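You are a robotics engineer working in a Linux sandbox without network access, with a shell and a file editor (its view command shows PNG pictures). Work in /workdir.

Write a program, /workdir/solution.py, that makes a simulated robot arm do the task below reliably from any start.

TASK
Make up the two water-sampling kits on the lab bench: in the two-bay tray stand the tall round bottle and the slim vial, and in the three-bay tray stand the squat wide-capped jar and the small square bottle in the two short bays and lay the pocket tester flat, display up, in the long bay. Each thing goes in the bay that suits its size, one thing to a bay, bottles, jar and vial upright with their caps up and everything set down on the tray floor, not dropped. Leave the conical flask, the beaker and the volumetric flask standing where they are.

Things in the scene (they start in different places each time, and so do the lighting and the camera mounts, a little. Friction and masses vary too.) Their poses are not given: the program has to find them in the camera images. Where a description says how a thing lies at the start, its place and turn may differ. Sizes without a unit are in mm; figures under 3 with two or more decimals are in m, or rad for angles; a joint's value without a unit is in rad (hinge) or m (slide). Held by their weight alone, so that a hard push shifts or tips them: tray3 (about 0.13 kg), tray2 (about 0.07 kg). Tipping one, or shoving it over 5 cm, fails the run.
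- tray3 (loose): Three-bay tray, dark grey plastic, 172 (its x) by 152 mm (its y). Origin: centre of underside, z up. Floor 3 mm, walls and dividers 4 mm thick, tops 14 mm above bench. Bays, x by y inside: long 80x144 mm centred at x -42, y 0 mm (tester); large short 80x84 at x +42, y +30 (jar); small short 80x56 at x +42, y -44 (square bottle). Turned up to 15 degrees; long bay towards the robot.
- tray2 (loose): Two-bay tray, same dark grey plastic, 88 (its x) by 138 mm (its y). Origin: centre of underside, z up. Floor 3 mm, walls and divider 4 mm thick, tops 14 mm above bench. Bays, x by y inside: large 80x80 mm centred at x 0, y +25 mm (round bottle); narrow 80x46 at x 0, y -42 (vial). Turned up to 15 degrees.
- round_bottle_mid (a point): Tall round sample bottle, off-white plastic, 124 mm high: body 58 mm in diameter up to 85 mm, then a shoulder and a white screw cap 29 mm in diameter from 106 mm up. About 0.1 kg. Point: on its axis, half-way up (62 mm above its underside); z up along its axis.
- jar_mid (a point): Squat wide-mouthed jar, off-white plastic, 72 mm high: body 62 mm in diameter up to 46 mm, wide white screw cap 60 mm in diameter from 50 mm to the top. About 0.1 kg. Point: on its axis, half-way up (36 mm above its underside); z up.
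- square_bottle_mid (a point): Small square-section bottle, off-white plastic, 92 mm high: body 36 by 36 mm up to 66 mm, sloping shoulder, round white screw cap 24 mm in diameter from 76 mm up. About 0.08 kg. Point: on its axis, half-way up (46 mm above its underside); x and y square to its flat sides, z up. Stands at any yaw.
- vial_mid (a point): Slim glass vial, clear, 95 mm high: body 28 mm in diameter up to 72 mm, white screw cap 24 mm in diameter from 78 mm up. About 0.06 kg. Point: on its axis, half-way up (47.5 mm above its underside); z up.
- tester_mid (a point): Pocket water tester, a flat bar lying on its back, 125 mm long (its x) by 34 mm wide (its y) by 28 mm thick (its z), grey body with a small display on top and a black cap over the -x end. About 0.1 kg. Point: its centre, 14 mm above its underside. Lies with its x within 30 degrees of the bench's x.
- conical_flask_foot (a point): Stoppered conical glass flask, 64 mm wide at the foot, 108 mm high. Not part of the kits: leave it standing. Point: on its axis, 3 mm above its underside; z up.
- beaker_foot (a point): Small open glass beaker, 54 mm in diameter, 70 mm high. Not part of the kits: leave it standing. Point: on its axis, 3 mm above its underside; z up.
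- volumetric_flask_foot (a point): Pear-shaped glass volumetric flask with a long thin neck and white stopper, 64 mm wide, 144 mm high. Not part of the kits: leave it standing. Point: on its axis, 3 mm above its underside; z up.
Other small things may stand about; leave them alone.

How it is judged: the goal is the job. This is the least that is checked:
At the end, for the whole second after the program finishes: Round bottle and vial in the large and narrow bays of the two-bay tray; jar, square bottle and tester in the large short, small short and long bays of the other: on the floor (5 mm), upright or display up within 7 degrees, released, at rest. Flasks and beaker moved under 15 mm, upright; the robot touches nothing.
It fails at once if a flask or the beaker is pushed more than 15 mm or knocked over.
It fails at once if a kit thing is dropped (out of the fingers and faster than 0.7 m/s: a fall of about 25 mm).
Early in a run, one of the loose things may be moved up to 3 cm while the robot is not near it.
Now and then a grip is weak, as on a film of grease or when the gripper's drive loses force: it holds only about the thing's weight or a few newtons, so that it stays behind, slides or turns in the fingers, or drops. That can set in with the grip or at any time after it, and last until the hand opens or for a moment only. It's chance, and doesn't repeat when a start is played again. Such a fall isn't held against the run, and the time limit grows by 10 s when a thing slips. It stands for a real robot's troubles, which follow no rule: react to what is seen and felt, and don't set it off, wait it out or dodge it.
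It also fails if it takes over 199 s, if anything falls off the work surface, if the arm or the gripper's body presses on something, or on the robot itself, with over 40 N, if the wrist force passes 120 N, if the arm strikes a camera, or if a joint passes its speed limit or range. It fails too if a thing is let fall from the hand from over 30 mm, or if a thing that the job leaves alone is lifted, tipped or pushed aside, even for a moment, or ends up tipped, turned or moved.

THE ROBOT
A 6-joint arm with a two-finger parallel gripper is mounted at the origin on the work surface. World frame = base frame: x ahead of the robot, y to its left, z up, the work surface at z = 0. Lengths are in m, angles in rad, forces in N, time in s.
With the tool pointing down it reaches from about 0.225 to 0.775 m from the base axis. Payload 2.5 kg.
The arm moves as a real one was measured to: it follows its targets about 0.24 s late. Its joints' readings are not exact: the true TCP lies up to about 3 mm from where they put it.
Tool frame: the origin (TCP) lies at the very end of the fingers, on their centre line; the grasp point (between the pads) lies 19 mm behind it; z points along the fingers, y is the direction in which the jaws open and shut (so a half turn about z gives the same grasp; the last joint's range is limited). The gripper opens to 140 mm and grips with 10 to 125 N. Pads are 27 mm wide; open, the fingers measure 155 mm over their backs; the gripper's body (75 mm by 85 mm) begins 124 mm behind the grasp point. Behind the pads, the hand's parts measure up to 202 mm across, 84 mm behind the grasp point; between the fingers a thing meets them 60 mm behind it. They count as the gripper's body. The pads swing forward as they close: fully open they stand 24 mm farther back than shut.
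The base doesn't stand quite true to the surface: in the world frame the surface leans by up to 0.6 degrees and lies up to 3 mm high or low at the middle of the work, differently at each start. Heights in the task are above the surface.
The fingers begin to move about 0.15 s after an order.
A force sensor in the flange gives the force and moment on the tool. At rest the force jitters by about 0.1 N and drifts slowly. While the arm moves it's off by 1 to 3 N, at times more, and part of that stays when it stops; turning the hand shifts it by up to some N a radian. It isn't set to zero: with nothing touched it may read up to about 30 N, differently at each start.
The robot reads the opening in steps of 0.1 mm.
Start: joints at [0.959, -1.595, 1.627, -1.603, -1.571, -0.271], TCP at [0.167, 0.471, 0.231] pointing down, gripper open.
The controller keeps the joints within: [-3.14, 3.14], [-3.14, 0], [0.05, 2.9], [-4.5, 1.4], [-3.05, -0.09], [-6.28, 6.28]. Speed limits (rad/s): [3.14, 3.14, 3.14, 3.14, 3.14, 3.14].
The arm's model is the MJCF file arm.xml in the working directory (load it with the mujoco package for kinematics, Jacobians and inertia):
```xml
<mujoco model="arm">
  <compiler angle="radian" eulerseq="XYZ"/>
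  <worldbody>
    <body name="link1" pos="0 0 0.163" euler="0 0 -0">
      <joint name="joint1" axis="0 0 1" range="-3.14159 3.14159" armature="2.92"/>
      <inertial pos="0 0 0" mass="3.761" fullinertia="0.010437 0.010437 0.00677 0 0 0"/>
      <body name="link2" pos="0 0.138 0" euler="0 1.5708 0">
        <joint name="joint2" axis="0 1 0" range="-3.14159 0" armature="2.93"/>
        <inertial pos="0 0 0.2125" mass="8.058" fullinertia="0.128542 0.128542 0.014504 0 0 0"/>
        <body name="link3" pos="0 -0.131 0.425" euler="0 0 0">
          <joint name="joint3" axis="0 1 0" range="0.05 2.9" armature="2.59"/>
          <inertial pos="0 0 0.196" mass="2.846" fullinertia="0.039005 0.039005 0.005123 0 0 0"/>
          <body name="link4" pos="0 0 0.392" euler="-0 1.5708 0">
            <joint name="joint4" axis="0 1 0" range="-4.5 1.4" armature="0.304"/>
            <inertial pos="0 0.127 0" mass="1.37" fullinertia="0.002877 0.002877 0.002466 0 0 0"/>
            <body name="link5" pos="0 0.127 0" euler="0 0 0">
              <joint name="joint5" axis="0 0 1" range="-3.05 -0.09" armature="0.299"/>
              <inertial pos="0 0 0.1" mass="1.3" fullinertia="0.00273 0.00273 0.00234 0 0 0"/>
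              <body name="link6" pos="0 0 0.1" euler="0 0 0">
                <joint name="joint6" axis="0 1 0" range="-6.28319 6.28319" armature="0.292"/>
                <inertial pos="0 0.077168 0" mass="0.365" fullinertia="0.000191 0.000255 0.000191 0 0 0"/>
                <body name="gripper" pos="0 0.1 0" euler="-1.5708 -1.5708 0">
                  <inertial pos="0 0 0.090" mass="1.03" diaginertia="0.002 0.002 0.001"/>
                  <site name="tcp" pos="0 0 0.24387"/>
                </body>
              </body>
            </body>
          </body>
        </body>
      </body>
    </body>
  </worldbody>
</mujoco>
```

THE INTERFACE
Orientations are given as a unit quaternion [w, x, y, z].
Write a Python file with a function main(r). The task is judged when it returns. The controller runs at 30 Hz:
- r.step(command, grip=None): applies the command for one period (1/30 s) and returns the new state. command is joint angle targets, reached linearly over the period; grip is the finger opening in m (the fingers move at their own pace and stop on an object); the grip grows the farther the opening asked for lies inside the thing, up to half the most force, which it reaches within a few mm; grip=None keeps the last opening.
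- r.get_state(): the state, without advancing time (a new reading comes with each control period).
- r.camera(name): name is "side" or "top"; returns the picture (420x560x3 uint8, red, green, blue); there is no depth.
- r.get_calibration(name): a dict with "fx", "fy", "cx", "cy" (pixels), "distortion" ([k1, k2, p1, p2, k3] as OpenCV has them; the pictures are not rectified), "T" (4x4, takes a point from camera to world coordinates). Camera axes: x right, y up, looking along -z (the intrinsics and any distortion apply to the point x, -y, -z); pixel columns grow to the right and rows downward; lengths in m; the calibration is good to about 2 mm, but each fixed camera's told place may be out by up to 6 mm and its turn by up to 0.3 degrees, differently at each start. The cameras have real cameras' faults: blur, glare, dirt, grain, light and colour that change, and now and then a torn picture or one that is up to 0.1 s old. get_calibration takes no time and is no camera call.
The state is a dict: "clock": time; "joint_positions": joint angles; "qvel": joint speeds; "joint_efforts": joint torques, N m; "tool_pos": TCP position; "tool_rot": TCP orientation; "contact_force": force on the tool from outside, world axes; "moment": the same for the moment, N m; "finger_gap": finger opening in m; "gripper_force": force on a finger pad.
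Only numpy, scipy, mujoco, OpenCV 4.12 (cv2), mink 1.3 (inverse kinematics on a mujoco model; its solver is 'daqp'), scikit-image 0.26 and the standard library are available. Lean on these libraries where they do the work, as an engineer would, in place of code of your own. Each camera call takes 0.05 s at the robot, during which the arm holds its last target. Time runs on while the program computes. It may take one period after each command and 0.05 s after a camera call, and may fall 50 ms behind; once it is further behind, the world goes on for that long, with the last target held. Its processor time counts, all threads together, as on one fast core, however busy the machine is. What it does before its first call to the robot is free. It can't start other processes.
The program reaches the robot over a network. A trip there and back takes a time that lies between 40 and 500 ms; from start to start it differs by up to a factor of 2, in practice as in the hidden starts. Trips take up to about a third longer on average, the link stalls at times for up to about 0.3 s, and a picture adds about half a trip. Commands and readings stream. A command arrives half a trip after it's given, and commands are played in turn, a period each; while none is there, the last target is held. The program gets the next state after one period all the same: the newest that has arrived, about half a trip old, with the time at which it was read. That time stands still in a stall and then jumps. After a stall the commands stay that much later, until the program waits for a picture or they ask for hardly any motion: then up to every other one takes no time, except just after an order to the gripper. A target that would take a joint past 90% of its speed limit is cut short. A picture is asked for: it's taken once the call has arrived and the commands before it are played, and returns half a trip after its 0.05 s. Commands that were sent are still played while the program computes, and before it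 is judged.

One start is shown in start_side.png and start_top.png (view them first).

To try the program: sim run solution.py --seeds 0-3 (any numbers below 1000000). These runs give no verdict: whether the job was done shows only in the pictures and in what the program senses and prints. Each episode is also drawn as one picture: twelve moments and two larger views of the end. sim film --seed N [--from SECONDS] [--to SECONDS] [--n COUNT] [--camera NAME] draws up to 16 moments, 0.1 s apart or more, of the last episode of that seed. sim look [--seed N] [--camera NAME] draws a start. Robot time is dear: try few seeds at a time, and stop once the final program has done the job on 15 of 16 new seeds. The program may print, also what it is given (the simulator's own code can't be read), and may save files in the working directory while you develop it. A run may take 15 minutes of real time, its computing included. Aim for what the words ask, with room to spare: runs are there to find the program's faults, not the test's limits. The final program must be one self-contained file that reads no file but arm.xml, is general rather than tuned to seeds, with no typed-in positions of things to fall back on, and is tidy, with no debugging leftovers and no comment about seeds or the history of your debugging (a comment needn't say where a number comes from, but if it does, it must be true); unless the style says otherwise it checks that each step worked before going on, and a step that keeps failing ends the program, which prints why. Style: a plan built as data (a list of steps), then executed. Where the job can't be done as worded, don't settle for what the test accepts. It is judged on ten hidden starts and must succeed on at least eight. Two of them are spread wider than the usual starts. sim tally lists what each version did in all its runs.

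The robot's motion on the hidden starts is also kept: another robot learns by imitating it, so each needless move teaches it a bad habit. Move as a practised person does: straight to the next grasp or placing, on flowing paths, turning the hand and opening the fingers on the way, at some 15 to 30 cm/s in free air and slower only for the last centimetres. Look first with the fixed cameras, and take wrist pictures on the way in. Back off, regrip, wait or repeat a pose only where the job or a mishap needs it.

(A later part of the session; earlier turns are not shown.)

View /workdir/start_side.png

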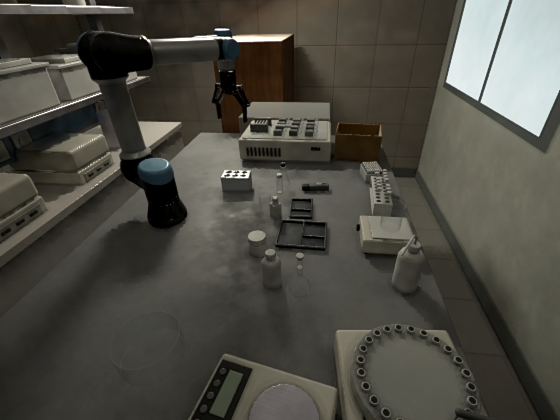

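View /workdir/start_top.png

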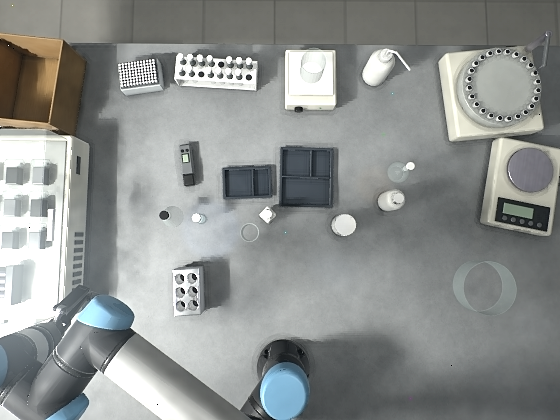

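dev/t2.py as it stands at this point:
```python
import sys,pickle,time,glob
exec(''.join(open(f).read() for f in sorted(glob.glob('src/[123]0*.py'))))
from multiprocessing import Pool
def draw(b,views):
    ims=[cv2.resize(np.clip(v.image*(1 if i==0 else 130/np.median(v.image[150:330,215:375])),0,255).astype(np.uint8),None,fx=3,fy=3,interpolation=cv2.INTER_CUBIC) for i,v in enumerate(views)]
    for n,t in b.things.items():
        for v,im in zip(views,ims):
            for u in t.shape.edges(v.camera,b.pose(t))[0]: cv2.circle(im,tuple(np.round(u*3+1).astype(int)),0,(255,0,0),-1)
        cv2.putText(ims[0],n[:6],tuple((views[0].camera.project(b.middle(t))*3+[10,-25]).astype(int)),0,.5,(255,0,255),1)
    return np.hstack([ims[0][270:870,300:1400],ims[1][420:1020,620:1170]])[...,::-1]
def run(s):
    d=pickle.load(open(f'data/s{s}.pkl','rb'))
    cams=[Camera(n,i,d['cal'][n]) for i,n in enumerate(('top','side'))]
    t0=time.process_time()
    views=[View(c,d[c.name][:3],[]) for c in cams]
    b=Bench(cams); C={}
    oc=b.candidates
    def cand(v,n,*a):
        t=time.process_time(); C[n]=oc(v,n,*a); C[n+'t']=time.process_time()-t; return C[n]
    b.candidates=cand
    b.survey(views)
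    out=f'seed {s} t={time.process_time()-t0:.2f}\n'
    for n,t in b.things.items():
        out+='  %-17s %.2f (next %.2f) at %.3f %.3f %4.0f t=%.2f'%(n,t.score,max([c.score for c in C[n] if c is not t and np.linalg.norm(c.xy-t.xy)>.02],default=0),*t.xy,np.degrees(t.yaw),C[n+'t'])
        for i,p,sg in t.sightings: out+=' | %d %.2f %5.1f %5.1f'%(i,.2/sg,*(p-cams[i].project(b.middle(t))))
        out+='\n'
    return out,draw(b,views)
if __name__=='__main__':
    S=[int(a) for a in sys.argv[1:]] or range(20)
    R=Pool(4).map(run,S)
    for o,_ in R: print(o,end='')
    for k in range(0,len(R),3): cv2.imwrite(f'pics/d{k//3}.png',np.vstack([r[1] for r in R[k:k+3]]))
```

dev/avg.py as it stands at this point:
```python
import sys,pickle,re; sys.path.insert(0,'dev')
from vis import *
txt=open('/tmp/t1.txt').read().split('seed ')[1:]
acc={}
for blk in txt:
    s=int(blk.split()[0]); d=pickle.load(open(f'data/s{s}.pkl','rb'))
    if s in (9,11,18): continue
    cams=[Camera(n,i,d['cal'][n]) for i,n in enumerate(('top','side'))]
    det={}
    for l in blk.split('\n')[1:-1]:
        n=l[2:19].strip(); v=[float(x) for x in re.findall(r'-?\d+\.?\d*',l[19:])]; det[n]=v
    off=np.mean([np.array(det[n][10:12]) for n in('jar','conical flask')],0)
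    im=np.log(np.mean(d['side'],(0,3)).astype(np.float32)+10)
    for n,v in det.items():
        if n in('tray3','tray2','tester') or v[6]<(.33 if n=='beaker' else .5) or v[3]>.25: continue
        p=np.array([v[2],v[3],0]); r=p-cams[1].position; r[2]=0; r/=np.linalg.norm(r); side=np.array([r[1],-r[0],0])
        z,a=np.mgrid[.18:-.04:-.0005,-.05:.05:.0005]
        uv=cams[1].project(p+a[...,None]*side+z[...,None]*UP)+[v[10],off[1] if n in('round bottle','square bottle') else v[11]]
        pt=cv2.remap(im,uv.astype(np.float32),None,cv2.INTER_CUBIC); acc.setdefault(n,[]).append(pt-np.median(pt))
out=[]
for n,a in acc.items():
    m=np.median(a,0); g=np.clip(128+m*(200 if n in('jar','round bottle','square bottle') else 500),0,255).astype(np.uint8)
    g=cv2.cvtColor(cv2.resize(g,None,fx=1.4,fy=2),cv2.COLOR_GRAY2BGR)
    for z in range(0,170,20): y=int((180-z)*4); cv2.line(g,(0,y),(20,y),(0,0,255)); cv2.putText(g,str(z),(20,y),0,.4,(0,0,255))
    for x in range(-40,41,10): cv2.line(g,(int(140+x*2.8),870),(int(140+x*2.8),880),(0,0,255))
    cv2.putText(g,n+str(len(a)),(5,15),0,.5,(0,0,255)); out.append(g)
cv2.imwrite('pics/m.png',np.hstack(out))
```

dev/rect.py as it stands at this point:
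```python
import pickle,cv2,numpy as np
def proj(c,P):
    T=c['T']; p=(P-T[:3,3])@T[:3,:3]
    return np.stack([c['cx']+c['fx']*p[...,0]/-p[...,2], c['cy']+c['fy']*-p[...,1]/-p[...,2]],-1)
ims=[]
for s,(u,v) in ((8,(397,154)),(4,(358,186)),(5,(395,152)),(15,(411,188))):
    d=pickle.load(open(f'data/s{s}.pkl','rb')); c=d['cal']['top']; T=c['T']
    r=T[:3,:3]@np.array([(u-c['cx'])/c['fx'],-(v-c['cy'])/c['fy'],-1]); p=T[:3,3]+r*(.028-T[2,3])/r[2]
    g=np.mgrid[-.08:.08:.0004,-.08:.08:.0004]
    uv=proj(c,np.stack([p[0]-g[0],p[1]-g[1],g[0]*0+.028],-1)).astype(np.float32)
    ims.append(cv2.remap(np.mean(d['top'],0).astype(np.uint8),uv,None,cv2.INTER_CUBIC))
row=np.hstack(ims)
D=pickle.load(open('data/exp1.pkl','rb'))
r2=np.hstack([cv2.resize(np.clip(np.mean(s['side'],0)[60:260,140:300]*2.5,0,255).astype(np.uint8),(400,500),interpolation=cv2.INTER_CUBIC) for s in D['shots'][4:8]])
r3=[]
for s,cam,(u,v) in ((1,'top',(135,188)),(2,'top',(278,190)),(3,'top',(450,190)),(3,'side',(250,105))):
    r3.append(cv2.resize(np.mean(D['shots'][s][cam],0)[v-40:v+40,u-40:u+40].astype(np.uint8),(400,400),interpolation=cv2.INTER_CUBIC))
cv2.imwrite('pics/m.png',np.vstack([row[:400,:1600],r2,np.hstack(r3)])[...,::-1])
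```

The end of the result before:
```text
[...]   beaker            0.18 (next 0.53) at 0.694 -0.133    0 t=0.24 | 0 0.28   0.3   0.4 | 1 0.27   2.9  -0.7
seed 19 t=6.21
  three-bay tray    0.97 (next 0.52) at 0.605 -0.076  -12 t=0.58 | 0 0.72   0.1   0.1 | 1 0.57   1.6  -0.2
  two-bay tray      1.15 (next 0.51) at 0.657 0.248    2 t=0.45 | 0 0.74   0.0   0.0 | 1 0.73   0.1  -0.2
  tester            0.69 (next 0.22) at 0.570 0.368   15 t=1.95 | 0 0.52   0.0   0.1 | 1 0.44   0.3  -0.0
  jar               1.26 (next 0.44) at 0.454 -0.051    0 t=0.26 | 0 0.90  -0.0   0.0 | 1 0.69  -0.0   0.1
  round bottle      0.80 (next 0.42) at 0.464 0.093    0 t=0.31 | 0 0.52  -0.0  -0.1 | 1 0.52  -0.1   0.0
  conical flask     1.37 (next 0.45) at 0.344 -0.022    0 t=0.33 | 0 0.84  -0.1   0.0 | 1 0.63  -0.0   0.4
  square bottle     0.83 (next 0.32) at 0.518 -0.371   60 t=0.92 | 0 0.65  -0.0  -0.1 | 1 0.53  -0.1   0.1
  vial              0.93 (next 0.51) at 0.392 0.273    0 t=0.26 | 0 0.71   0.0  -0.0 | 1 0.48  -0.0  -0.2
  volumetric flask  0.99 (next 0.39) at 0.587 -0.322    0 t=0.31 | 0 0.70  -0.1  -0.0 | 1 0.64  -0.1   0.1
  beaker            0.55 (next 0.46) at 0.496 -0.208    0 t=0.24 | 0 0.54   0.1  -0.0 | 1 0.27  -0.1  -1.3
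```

```bash
cd /workdir; export OMP_NUM_THREADS=1 OPENBLAS_NUM_THREADS=1; python dev/t2.py 12 18 5 >/dev/null; cat > dev/trayavg.py <<'E'
exec(open('dev/t2.py').read().split('if __name__')[0])
def one(s):
    d=pickle.load(open(f'data/s{s}.pkl','rb'))
    cams=[Camera(n,i,d['cal'][n]) for i,n in enumerate(('top','side'))]
    views=[View(c,d[c.name][:3],[]) for c in cams]
    b=Bench(cams); b.survey(views); out=[]
    pickle.dump((b.things,b.surface,[c.error for c in cams]),open(f'/tmp/b{s}.pkl','wb'))
    for v in views:
        t=b.things['two-bay tray']; g=np.mgrid[.07:-.07:-.0007,.095:-.095:-.0007]
        P=apply(b.pose(t),np.stack([g[0],g[1],g[0]*0+.014],-1))
        im=cv2.remap(v.image,v.camera.project(P).astype(np.float32),None,cv2.INTER_CUBIC); im=np.clip(255*(im/np.percentile(im,95))**.7,0,255).astype(np.uint8)
        for x in(-44,44):
            for y in (-69,-17,69): cv2.circle(im,(int((95-y)/.7),int((70-x)/.7)),2,(255,0,0),-1)
        cv2.putText(im,str(s),(3,15),0,.6,(255,0,0),2); out.append(im)
    return np.vstack(out)
R=Pool(4).map(one,range(20))
cv2.imwrite('pics/m.png',np.vstack([np.hstack(R[i:i+7]) for i in(0,7,13)])[...,::-1])
E
python dev/trayavg.py 2>&1 | grep -v -i warn
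```

View /workdir/pics/d0.png

View /workdir/pics/m.png

```text
  im=cv2.remap(v.image,v.camera.project(P).astype(np.float32),None,cv2.INTER_CUBIC); im=np.clip(255*(im/np.percentile(im,95))**.7,0,255).astype(np.uint8)
  im=cv2.remap(v.image,v.camera.project(P).astype(np.float32),None,cv2.INTER_CUBIC); im=np.clip(255*(im/np.percentile(im,95))**.7,0,255).astype(np.uint8)
  im=cv2.remap(v.image,v.camera.project(P).astype(np.float32),None,cv2.INTER_CUBIC); im=np.clip(255*(im/np.percentile(im,95))**.7,0,255).astype(np.uint8)
  im=cv2.remap(v.image,v.camera.project(P).astype(np.float32),None,cv2.INTER_CUBIC); im=np.clip(255*(im/np.percentile(im,95))**.7,0,255).astype(np.uint8)
  im=cv2.remap(v.image,v.camera.project(P).astype(np.float32),None,cv2.INTER_CUBIC); im=np.clip(255*(im/np.percentile(im,95))**.7,0,255).astype(np.uint8)
  im=cv2.remap(v.image,v.camera.project(P).astype(np.float32),None,cv2.INTER_CUBIC); im=np.clip(255*(im/np.percentile(im,95))**.7,0,255).astype(np.uint8)
  im=cv2.remap(v.image,v.camera.project(P).astype(np.float32),None,cv2.INTER_CUBIC); im=np.clip(255*(im/np.percentile(im,95))**.7,0,255).astype(np.uint8)
  im=cv2.remap(v.image,v.camera.project(P).astype(np.float32),None,cv2.INTER_CUBIC); im=np.clip(255*(im/np.percentile(im,95))**.7,0,255).astype(np.uint8)
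```

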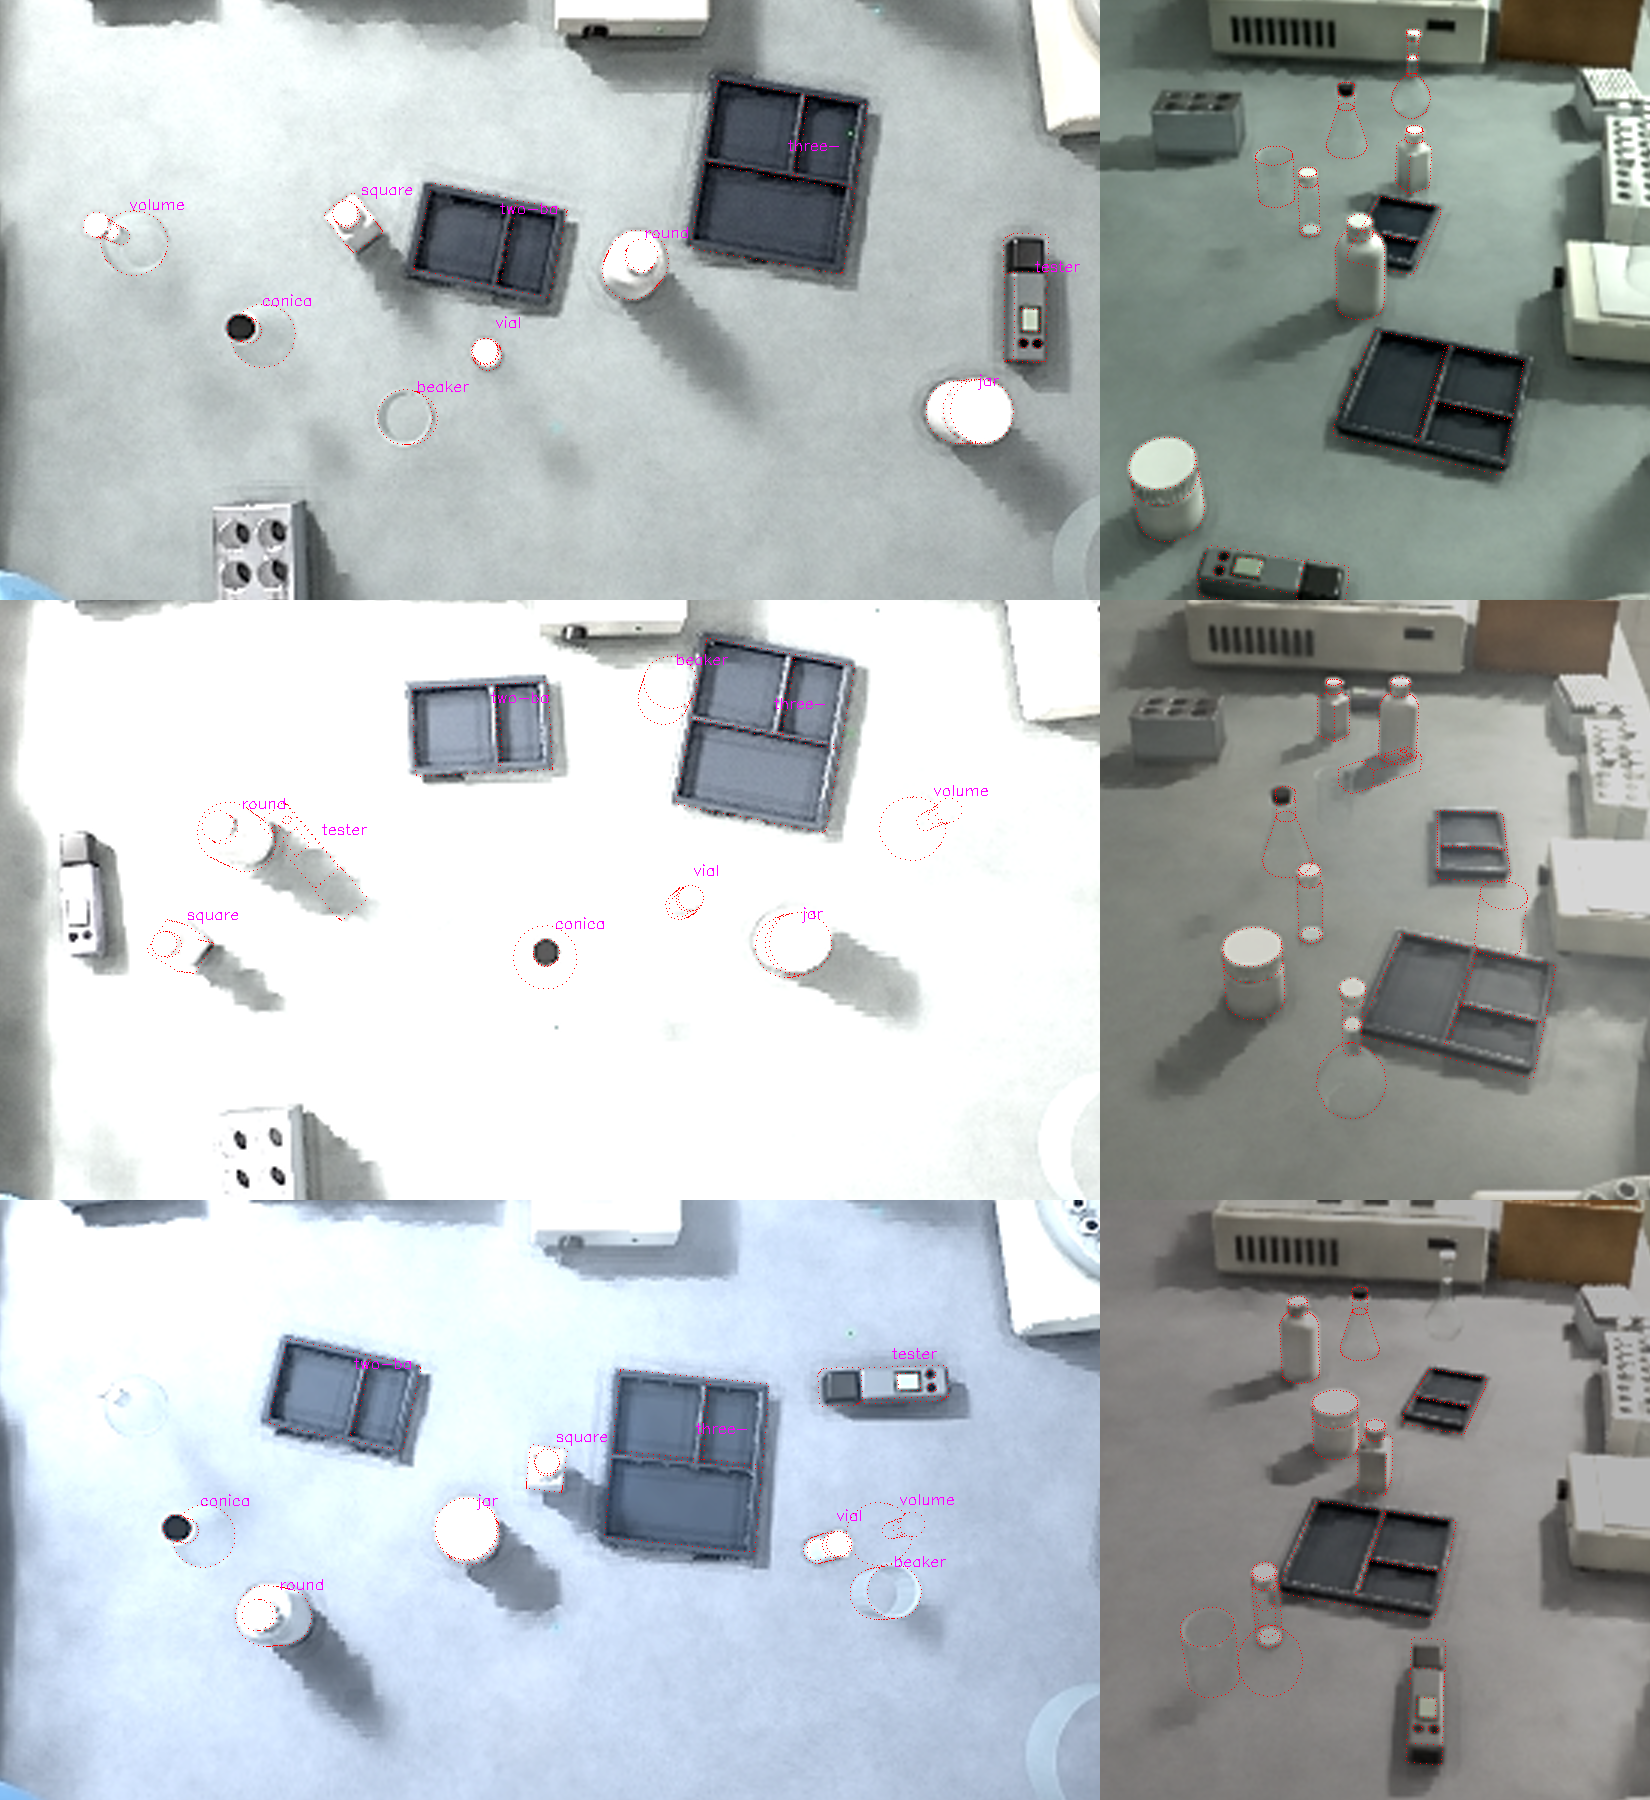

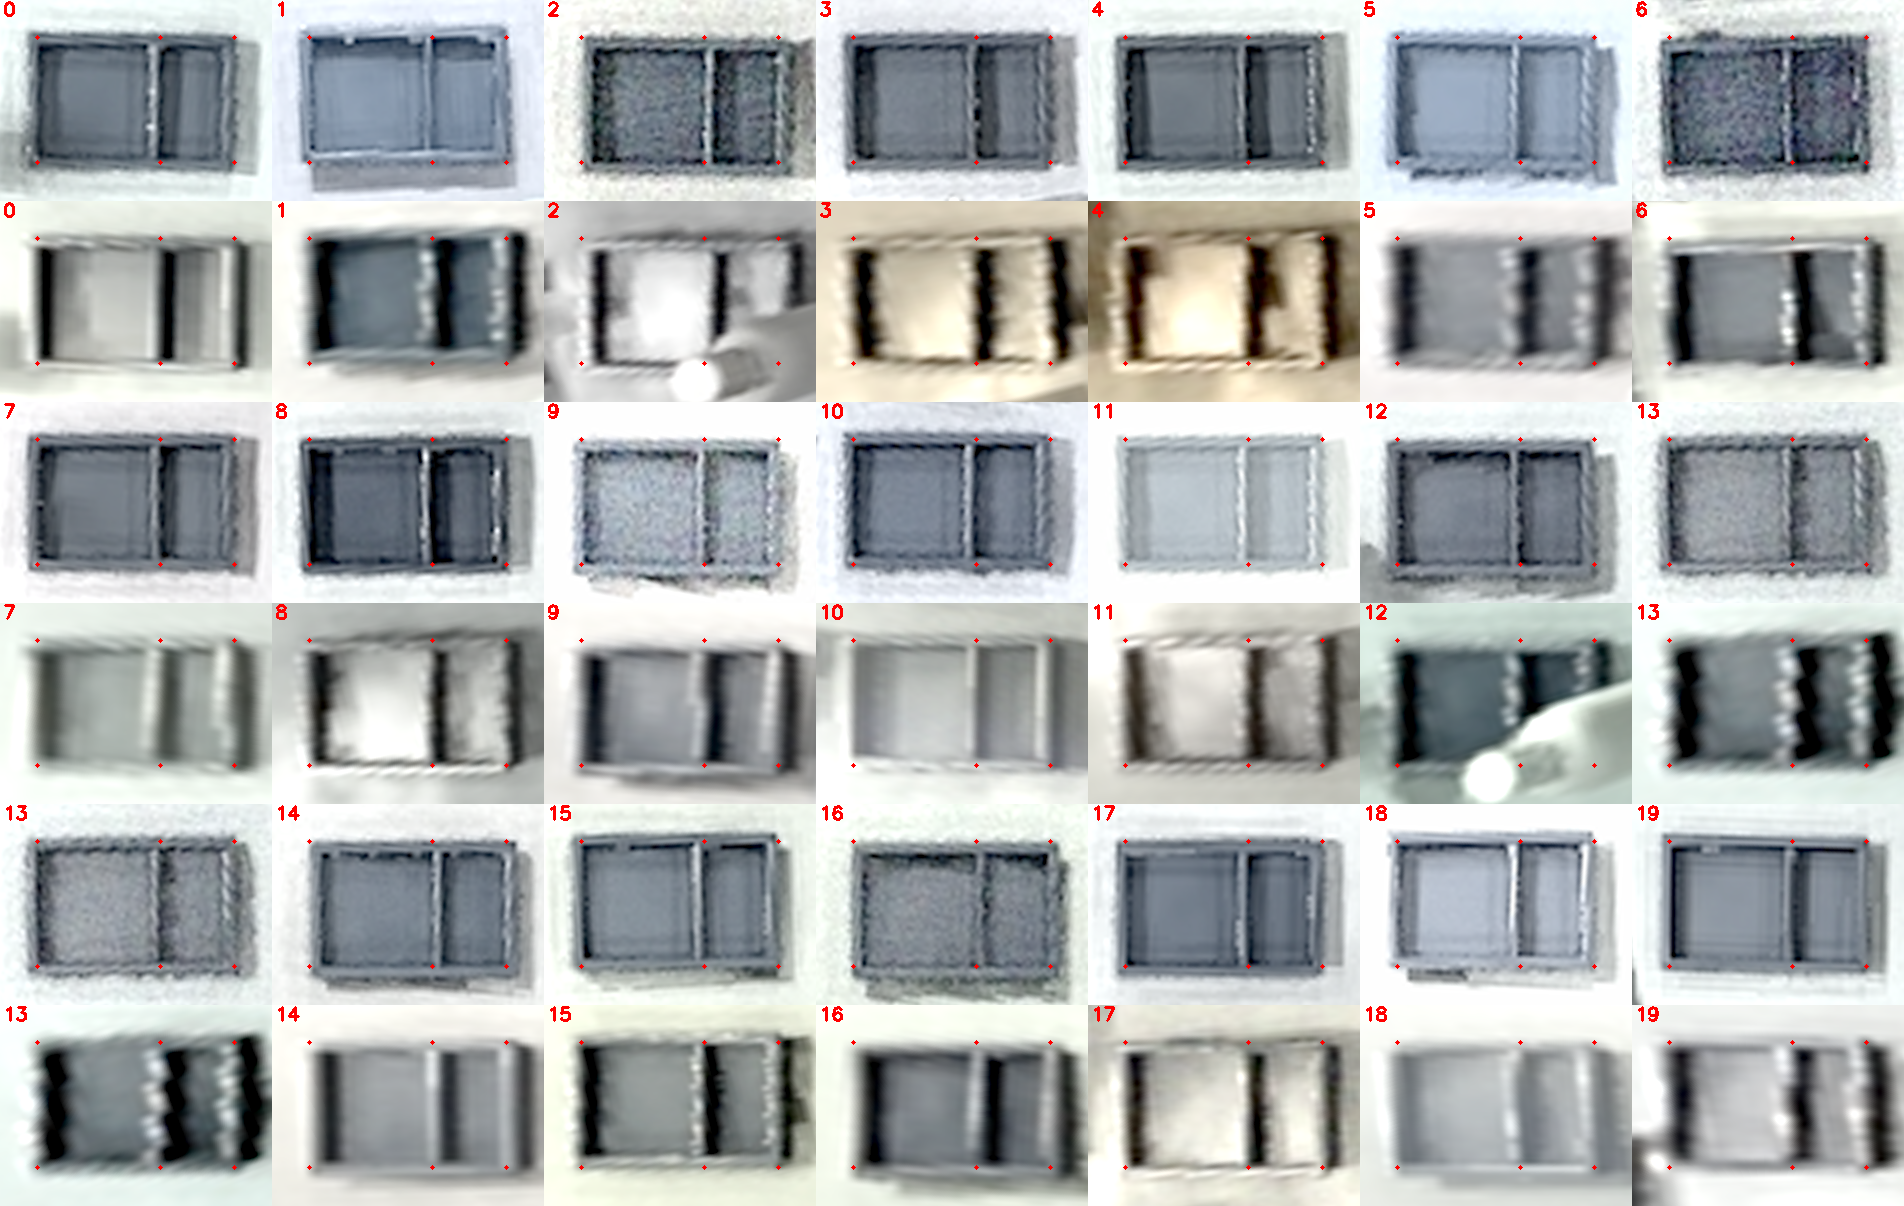

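```bash
cd /workdir; export OMP_NUM_THREADS=1 OPENBLAS_NUM_THREADS=1; cat > dev/traytune.py <<'E'
exec(open('dev/t2.py').read().split('if __name__')[0])
DIV={'three-bay tray':(172,152,[((-2, 2), (-72, 72)), ((2, 82), (-16, -12))]),'two-bay tray':(88,138,[((-40, 40), (-19, -15))])}
def mk(n,dl,wd,ww,g):
    L,W,dv=DIV[n]; x,y=L/2,W/2
    P=[Part(box((-x-dl,x+dl),(-y-dl,y+dl),(0,14)),BLACK)]
    P+=[marking(box((a[0]-g,a[1]+g),(b[0]-g,b[1]+g),(13.9,14.3)),BRIGHT,wd) for a,b in dv]
    if ww: P+=[marking(box((-x+4+g,x-4-g),(-y+4+g,y-4-g),(13.9,14.3)),BLACK,ww)]
    return Shape(*P)
V=[(0,.5,0,1),(1.5,.5,0,1),(2.5,.5,0,1),(3.5,.5,0,1),(2.5,1,0,1),(2.5,1,0,2),(2.5,1,.5,1),(2.5,1,1,1),(2.5,1,1,0),(2.5,1,1,2),(2.5,2,2,1)]
def one(s):
    d=pickle.load(open(f'data/s{s}.pkl','rb'))
    cams=[Camera(n,i,d['cal'][n]) for i,n in enumerate(('top','side'))]
    views=[View(c,d[c.name][:3],[]) for c in cams]
    b=Bench(cams); b.things,b.surface,e=pickle.load(open(f'/tmp/b{s}.pkl','rb'))
    for c,x in zip(cams,e): c.correct(x)
    for n in TRAYS: b.things[n].sightings=[]
    b.adjust(); out=[]
    for v in V:
        for n in TRAYS:
            SHAPES[n]=mk(n,*v); t=b.things[n]
            r=[b.refine([w],t) for w in views]
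            out.append([r[0].score,r[1].score,*((r[0].xy-r[1].xy)*1e3),np.degrees(r[0].yaw-r[1].yaw)])
    return np.reshape(out,(len(V),2,5))
R=np.array(Pool(4).map(one,range(20)))
np.set_printoptions(precision=2,suppress=True)
for k,v in enumerate(V):
    r=R[:,k].reshape(-1,5); print(v,r.mean(0),r[:,2:].std(0),np.abs(r[:,2:]).max(0))
E
python dev/traytune.py
```

```text
(0, 0.5, 0, 1) [ 0.59  0.6   1.23 -0.58 -0.1 ] [3.86 3.41 1.04] [10.5  7.5  2. ]
(1.5, 0.5, 0, 1) [ 0.63  0.61 -0.43 -2.43 -0.37] [3.63 2.08 0.99] [12.  6.  2.]
(2.5, 0.5, 0, 1) [ 0.66  0.62 -1.26 -2.15 -0.53] [2.36 2.18 1.02] [6. 7. 3.]
(3.5, 0.5, 0, 1) [ 0.68  0.6  -1.26 -1.39 -0.5 ] [2.26 2.55 1.36] [5.5 6.5 3. ]
(2.5, 1, 0, 1) [ 0.58  0.54 -0.74 -1.5  -0.12] [2.62 2.19 1.  ] [6.5 6.  2. ]
(2.5, 1, 0, 2) [ 0.55  0.53 -0.59 -1.86 -0.12] [2.76 2.24 1.03] [6.5 6.5 2. ]
(2.5, 1, 0.5, 1) [ 0.54  0.49 -0.18 -1.49 -0.2 ] [2.16 2.21 0.81] [5.5 7.  2. ]
(2.5, 1, 1, 1) [ 0.53  0.48  0.06 -1.88 -0.23] [2.15 2.27 0.72] [5. 7. 2.]
(2.5, 1, 1, 0) [ 0.57  0.48 -0.34 -1.25 -0.23] [1.75 2.25 0.72] [4.5 6.  2. ]
(2.5, 1, 1, 2) [ 0.46  0.47  0.39 -2.25 -0.17] [2.87 2.23 0.63] [6.5 8.5 1. ]
(2.5, 2, 2, 1) [ 0.5   0.44  0.44 -2.49 -0.05] [2.04 2.4  0.71] [5.  8.5 1. ]
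```

```bash
cd /workdir; export OMP_NUM_THREADS=1 OPENBLAS_NUM_THREADS=1; python - <<'E'
s=open('dev/traytune.py').read()
a=s.index('def mk'); b=s.index('def one')
s=s[:a]+'''BAYS={'three-bay tray':[(-42,0,80,144),(42,30,80,84),(42,-44,80,56)],'two-bay tray':[(0,25,80,80),(0,-42,80,46)]}
def mk(n,dl,w,g,h):
    L,W,dv=DIV[n]; x,y=L/2,W/2
    P=[Part(box((-x-dl,x+dl),(-y-dl,y+dl),(0,h)),BLACK)]
    P+=[marking(box((cx-a/2+g,cx+a/2-g),(cy-b/2+g,cy+b/2-g),(13.9,14.3)),BLACK,w) for cx,cy,a,b in BAYS[n]]
    return Shape(*P)
V=[(2.5,1,0,14),(3,1,0,14),(3.5,1,0,14),(3,1,-.5,14),(3,1,.5,14),(3,.6,0,14),(3,1.5,0,14),(3,1,0,12),(3,1,0,10),(3,1,0,7),(4,1,0,7)]
'''+s[b:]
exec(s)
E
```

```text
(2.5, 1, 0, 14) [ 0.58  0.48 -0.36 -1.14 -0.2 ] [1.8  2.16 0.71] [4.5 6.  2. ]
(3, 1, 0, 14) [ 0.58  0.48 -0.3  -1.36 -0.2 ] [1.71 2.09 0.71] [4.5 5.5 2. ]
(3.5, 1, 0, 14) [ 0.59  0.48 -0.36 -1.4  -0.23] [1.63 2.11 0.72] [4.5 5.5 2. ]
(3, 1, -0.5, 14) [ 0.59  0.48 -0.4  -1.06 -0.18] [1.7  2.12 0.74] [4.5 5.5 2. ]
(3, 1, 0.5, 14) [ 0.57  0.49 -0.2  -1.59 -0.27] [1.8  2.16 0.74] [4.5 6.  2. ]
(3, 0.6, 0, 14) [ 0.61  0.52 -0.55 -1.21 -0.12] [1.82 2.15 0.75] [4.5 5.5 2. ]
(3, 1.5, 0, 14) [ 0.57  0.46 -0.17 -1.68 -0.2 ] [1.61 2.25 0.81] [4.  6.5 2. ]
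(3, 1, 0, 12) [ 0.58  0.5  -0.22 -1.94 -0.2 ] [1.71 2.23 0.75] [4.  6.5 2. ]
(3, 1, 0, 10) [ 0.58  0.51 -0.18 -2.58 -0.08] [1.82 2.46 0.75] [4.5 8.  2. ]
(3, 1, 0, 7) [ 0.57  0.51 -0.23 -3.61 -0.  ] [1.8  2.59 0.67] [4.  9.5 2. ]
(4, 1, 0, 7) [ 0.59  0.51 -0.09 -3.85 -0.05] [1.54 2.46 0.77] [4.  9.5 2. ]
```

```bash
cd /workdir; export OMP_NUM_THREADS=1 OPENBLAS_NUM_THREADS=1; cat > dev/capfit.py <<'E'
exec(open('dev/t2.py').read().split('if __name__')[0])
from scipy.optimize import minimize
D=pickle.load(open('data/exp1.pkl','rb'))
# lag
L=D['log']; q=np.array([l[0] for l in L[:80]]); t=np.array([l[2]['clock'] for l in L[:80]]); a=np.array([l[2]['joint_positions'] for l in L[:80]])
tc=t[10]+(np.arange(80)-10)/30; tt=np.arange(tc[0],tc[-1],.001)
from scipy.signal import lfilter
def sim(p):
    u=np.interp(tt-p[0],tc,q[:,0])-q[0,0]
    for tau in p[1:]:
        k=np.exp(-.001/abs(tau)); u=lfilter([1-k],[1,-k],u)
    return np.interp(t,tt,u)+q[0,0]-a[:,0]
for p0 in([.2,.1],[.15,.12,.05]):
    r=least_squares(sim,p0); print(r.x,np.abs(r.fun).max())
m=mujoco.MjModel.from_xml_path('arm.xml'); d=mujoco.MjData(m)
cams=[Camera(n,i,D['cal'][n]) for i,n in enumerate(('top','side'))]
def cappose(q):
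    d.qpos[:]=q; mujoco.mj_kinematics(m,d); P=np.eye(4); P[:3,:3]=d.body('link5').xmat.reshape(3,3); P[:3,3]=d.body('link6').xpos
    return P@turn('x',np.pi/2)
obs=[]
for k,ci in [(1,0),(2,0),(3,0),(0,1),(1,1),(2,1),(3,1)]:
    s=D['shots'][k]; im=np.mean(s[cams[ci].name],0).astype(np.float32)
    obs.append((cams[ci],cappose(s['state']['joint_positions']),edge_features(im[...,2]-im[...,0],1.),im))
def mk(p):
    r0,h0,sl,r1,h1,r2,h2=p
    low=lathe((r0,h0)); low[:,2]-=sl/40*low[:,1]
    return Shape(Part(np.vstack([low,lathe((r1,h1),(r2,h2))]),BRIGHT))
def f(p,v=False):
    sh=mk(p); R=[best_shift(F,*sh.edges(c,P),6) for c,P,F,_ in obs]
    if v: print([(round(s,2),np.round(x,1)) for s,x in R]); return sh,R
    S=np.array([r[1] for r in R])
    return -sum(r[0] for r in R)+.01*(S**2).sum()/7+.05*S[:3].var(0).sum()+.05*S[3:].var(0).sum()
x0=np.array([39,30,12,38,50,32,57.])
r=minimize(f,x0,method='Nelder-Mead',options=dict(initial_simplex=np.vstack([x0,x0+np.eye(7)*3]),maxfev=500)); print(r.x,r.fun)
sh,R=f(r.x,True); out=[]
for (c,P,F,im),(s,x) in zip(obs,R):
    u=c.project(P[:3,3]+[0,0,.04]).astype(int); p=cv2.resize(im[u[1]-35:u[1]+35,u[0]-35:u[0]+35],None,fx=4,fy=4,interpolation=cv2.INTER_CUBIC); p=np.clip(p*(1+c.index),0,255).astype(np.uint8)
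    for e in sh.edges(c,P)[0]+x: cv2.circle(p,tuple(np.round((e-u+35)*4+1.5).astype(int)),1,(255,0,0),-1)
    out.append(p)
cv2.imwrite('pics/m.png',np.hstack(out)[...,::-1])
E
python dev/capfit.py
```

View /workdir/pics/m.png

```text
[0.20143161 0.1385512 ] 0.0005037766935195587
[0.15078588 0.11747685 0.0716793 ] 5.965039234523406e-05
[41.54851866 25.24538621 14.90768551 34.29877896 52.61339499 30.56256697
 57.68042119] -5.496815942077546
[(0.69, array([-3.2,  0.9])), (0.71, array([-3.8, -0.2])), (0.84, array([-5.2,  0.2])), (0.62, array([-0. ,  0.1])), (0.88, array([-0.1,  1.6])), (0.94, array([0.1, 1.7])), (0.96, array([0.4, 2. ]))]
```

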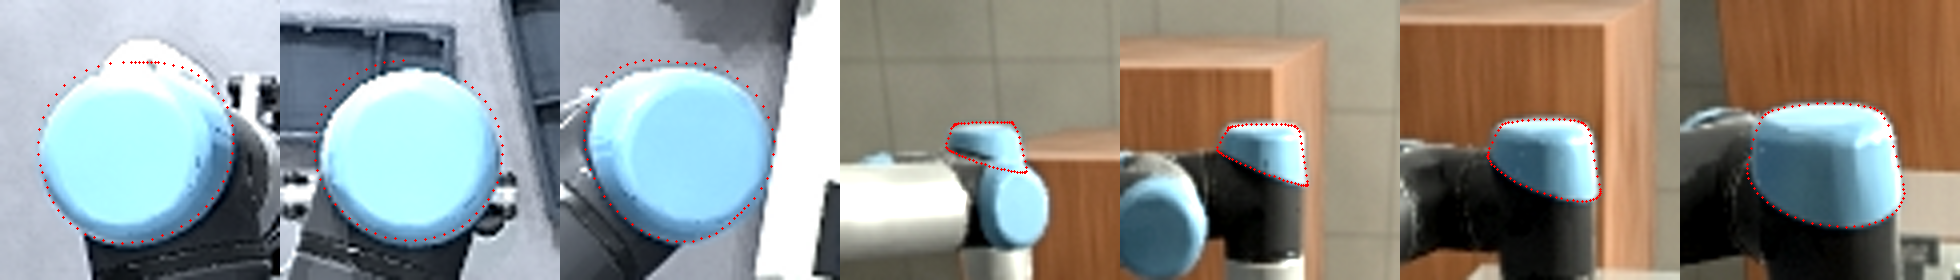

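```bash
cd /workdir; export OMP_NUM_THREADS=1 OPENBLAS_NUM_THREADS=1; sed -i 's/edge_features(im\[...,2\]-im\[...,0\],1.)/edge_features(np.maximum(im[...,2]-im[...,0],0),1.)/; s/return -sum(r\[0\] for r in R)/return -sum(r[0] for r in R)-2*sum(r[0] for r in R[:3])/; s/x0=np.array(\[39,30,12,38,50,32,57.\])/x0=np.array([38.5,26,14,36,50,31,57.])/; s/np.eye(7)\*3/np.eye(7)*1.5/' dev/capfit.py; python dev/capfit.py
```

View /workdir/pics/m.png

```text
[0.20143161 0.1385512 ] 0.0005037766935195587
[0.15078588 0.11747685 0.0716793 ] 5.965039234523406e-05
[37.5267613  27.53303504 16.4424877  32.01099712 50.0311218  30.67370712
 58.7616585 ] -10.399339525549943
[(0.8, array([-2.1,  5. ])), (0.8, array([-2.8,  5. ])), (0.86, array([-5. ,  3.4])), (0.6, array([0.2, 0.9])), (0.91, array([0.1, 2.6])), (0.96, array([0.1, 2.9])), (0.9, array([0.6, 3.7]))]
```

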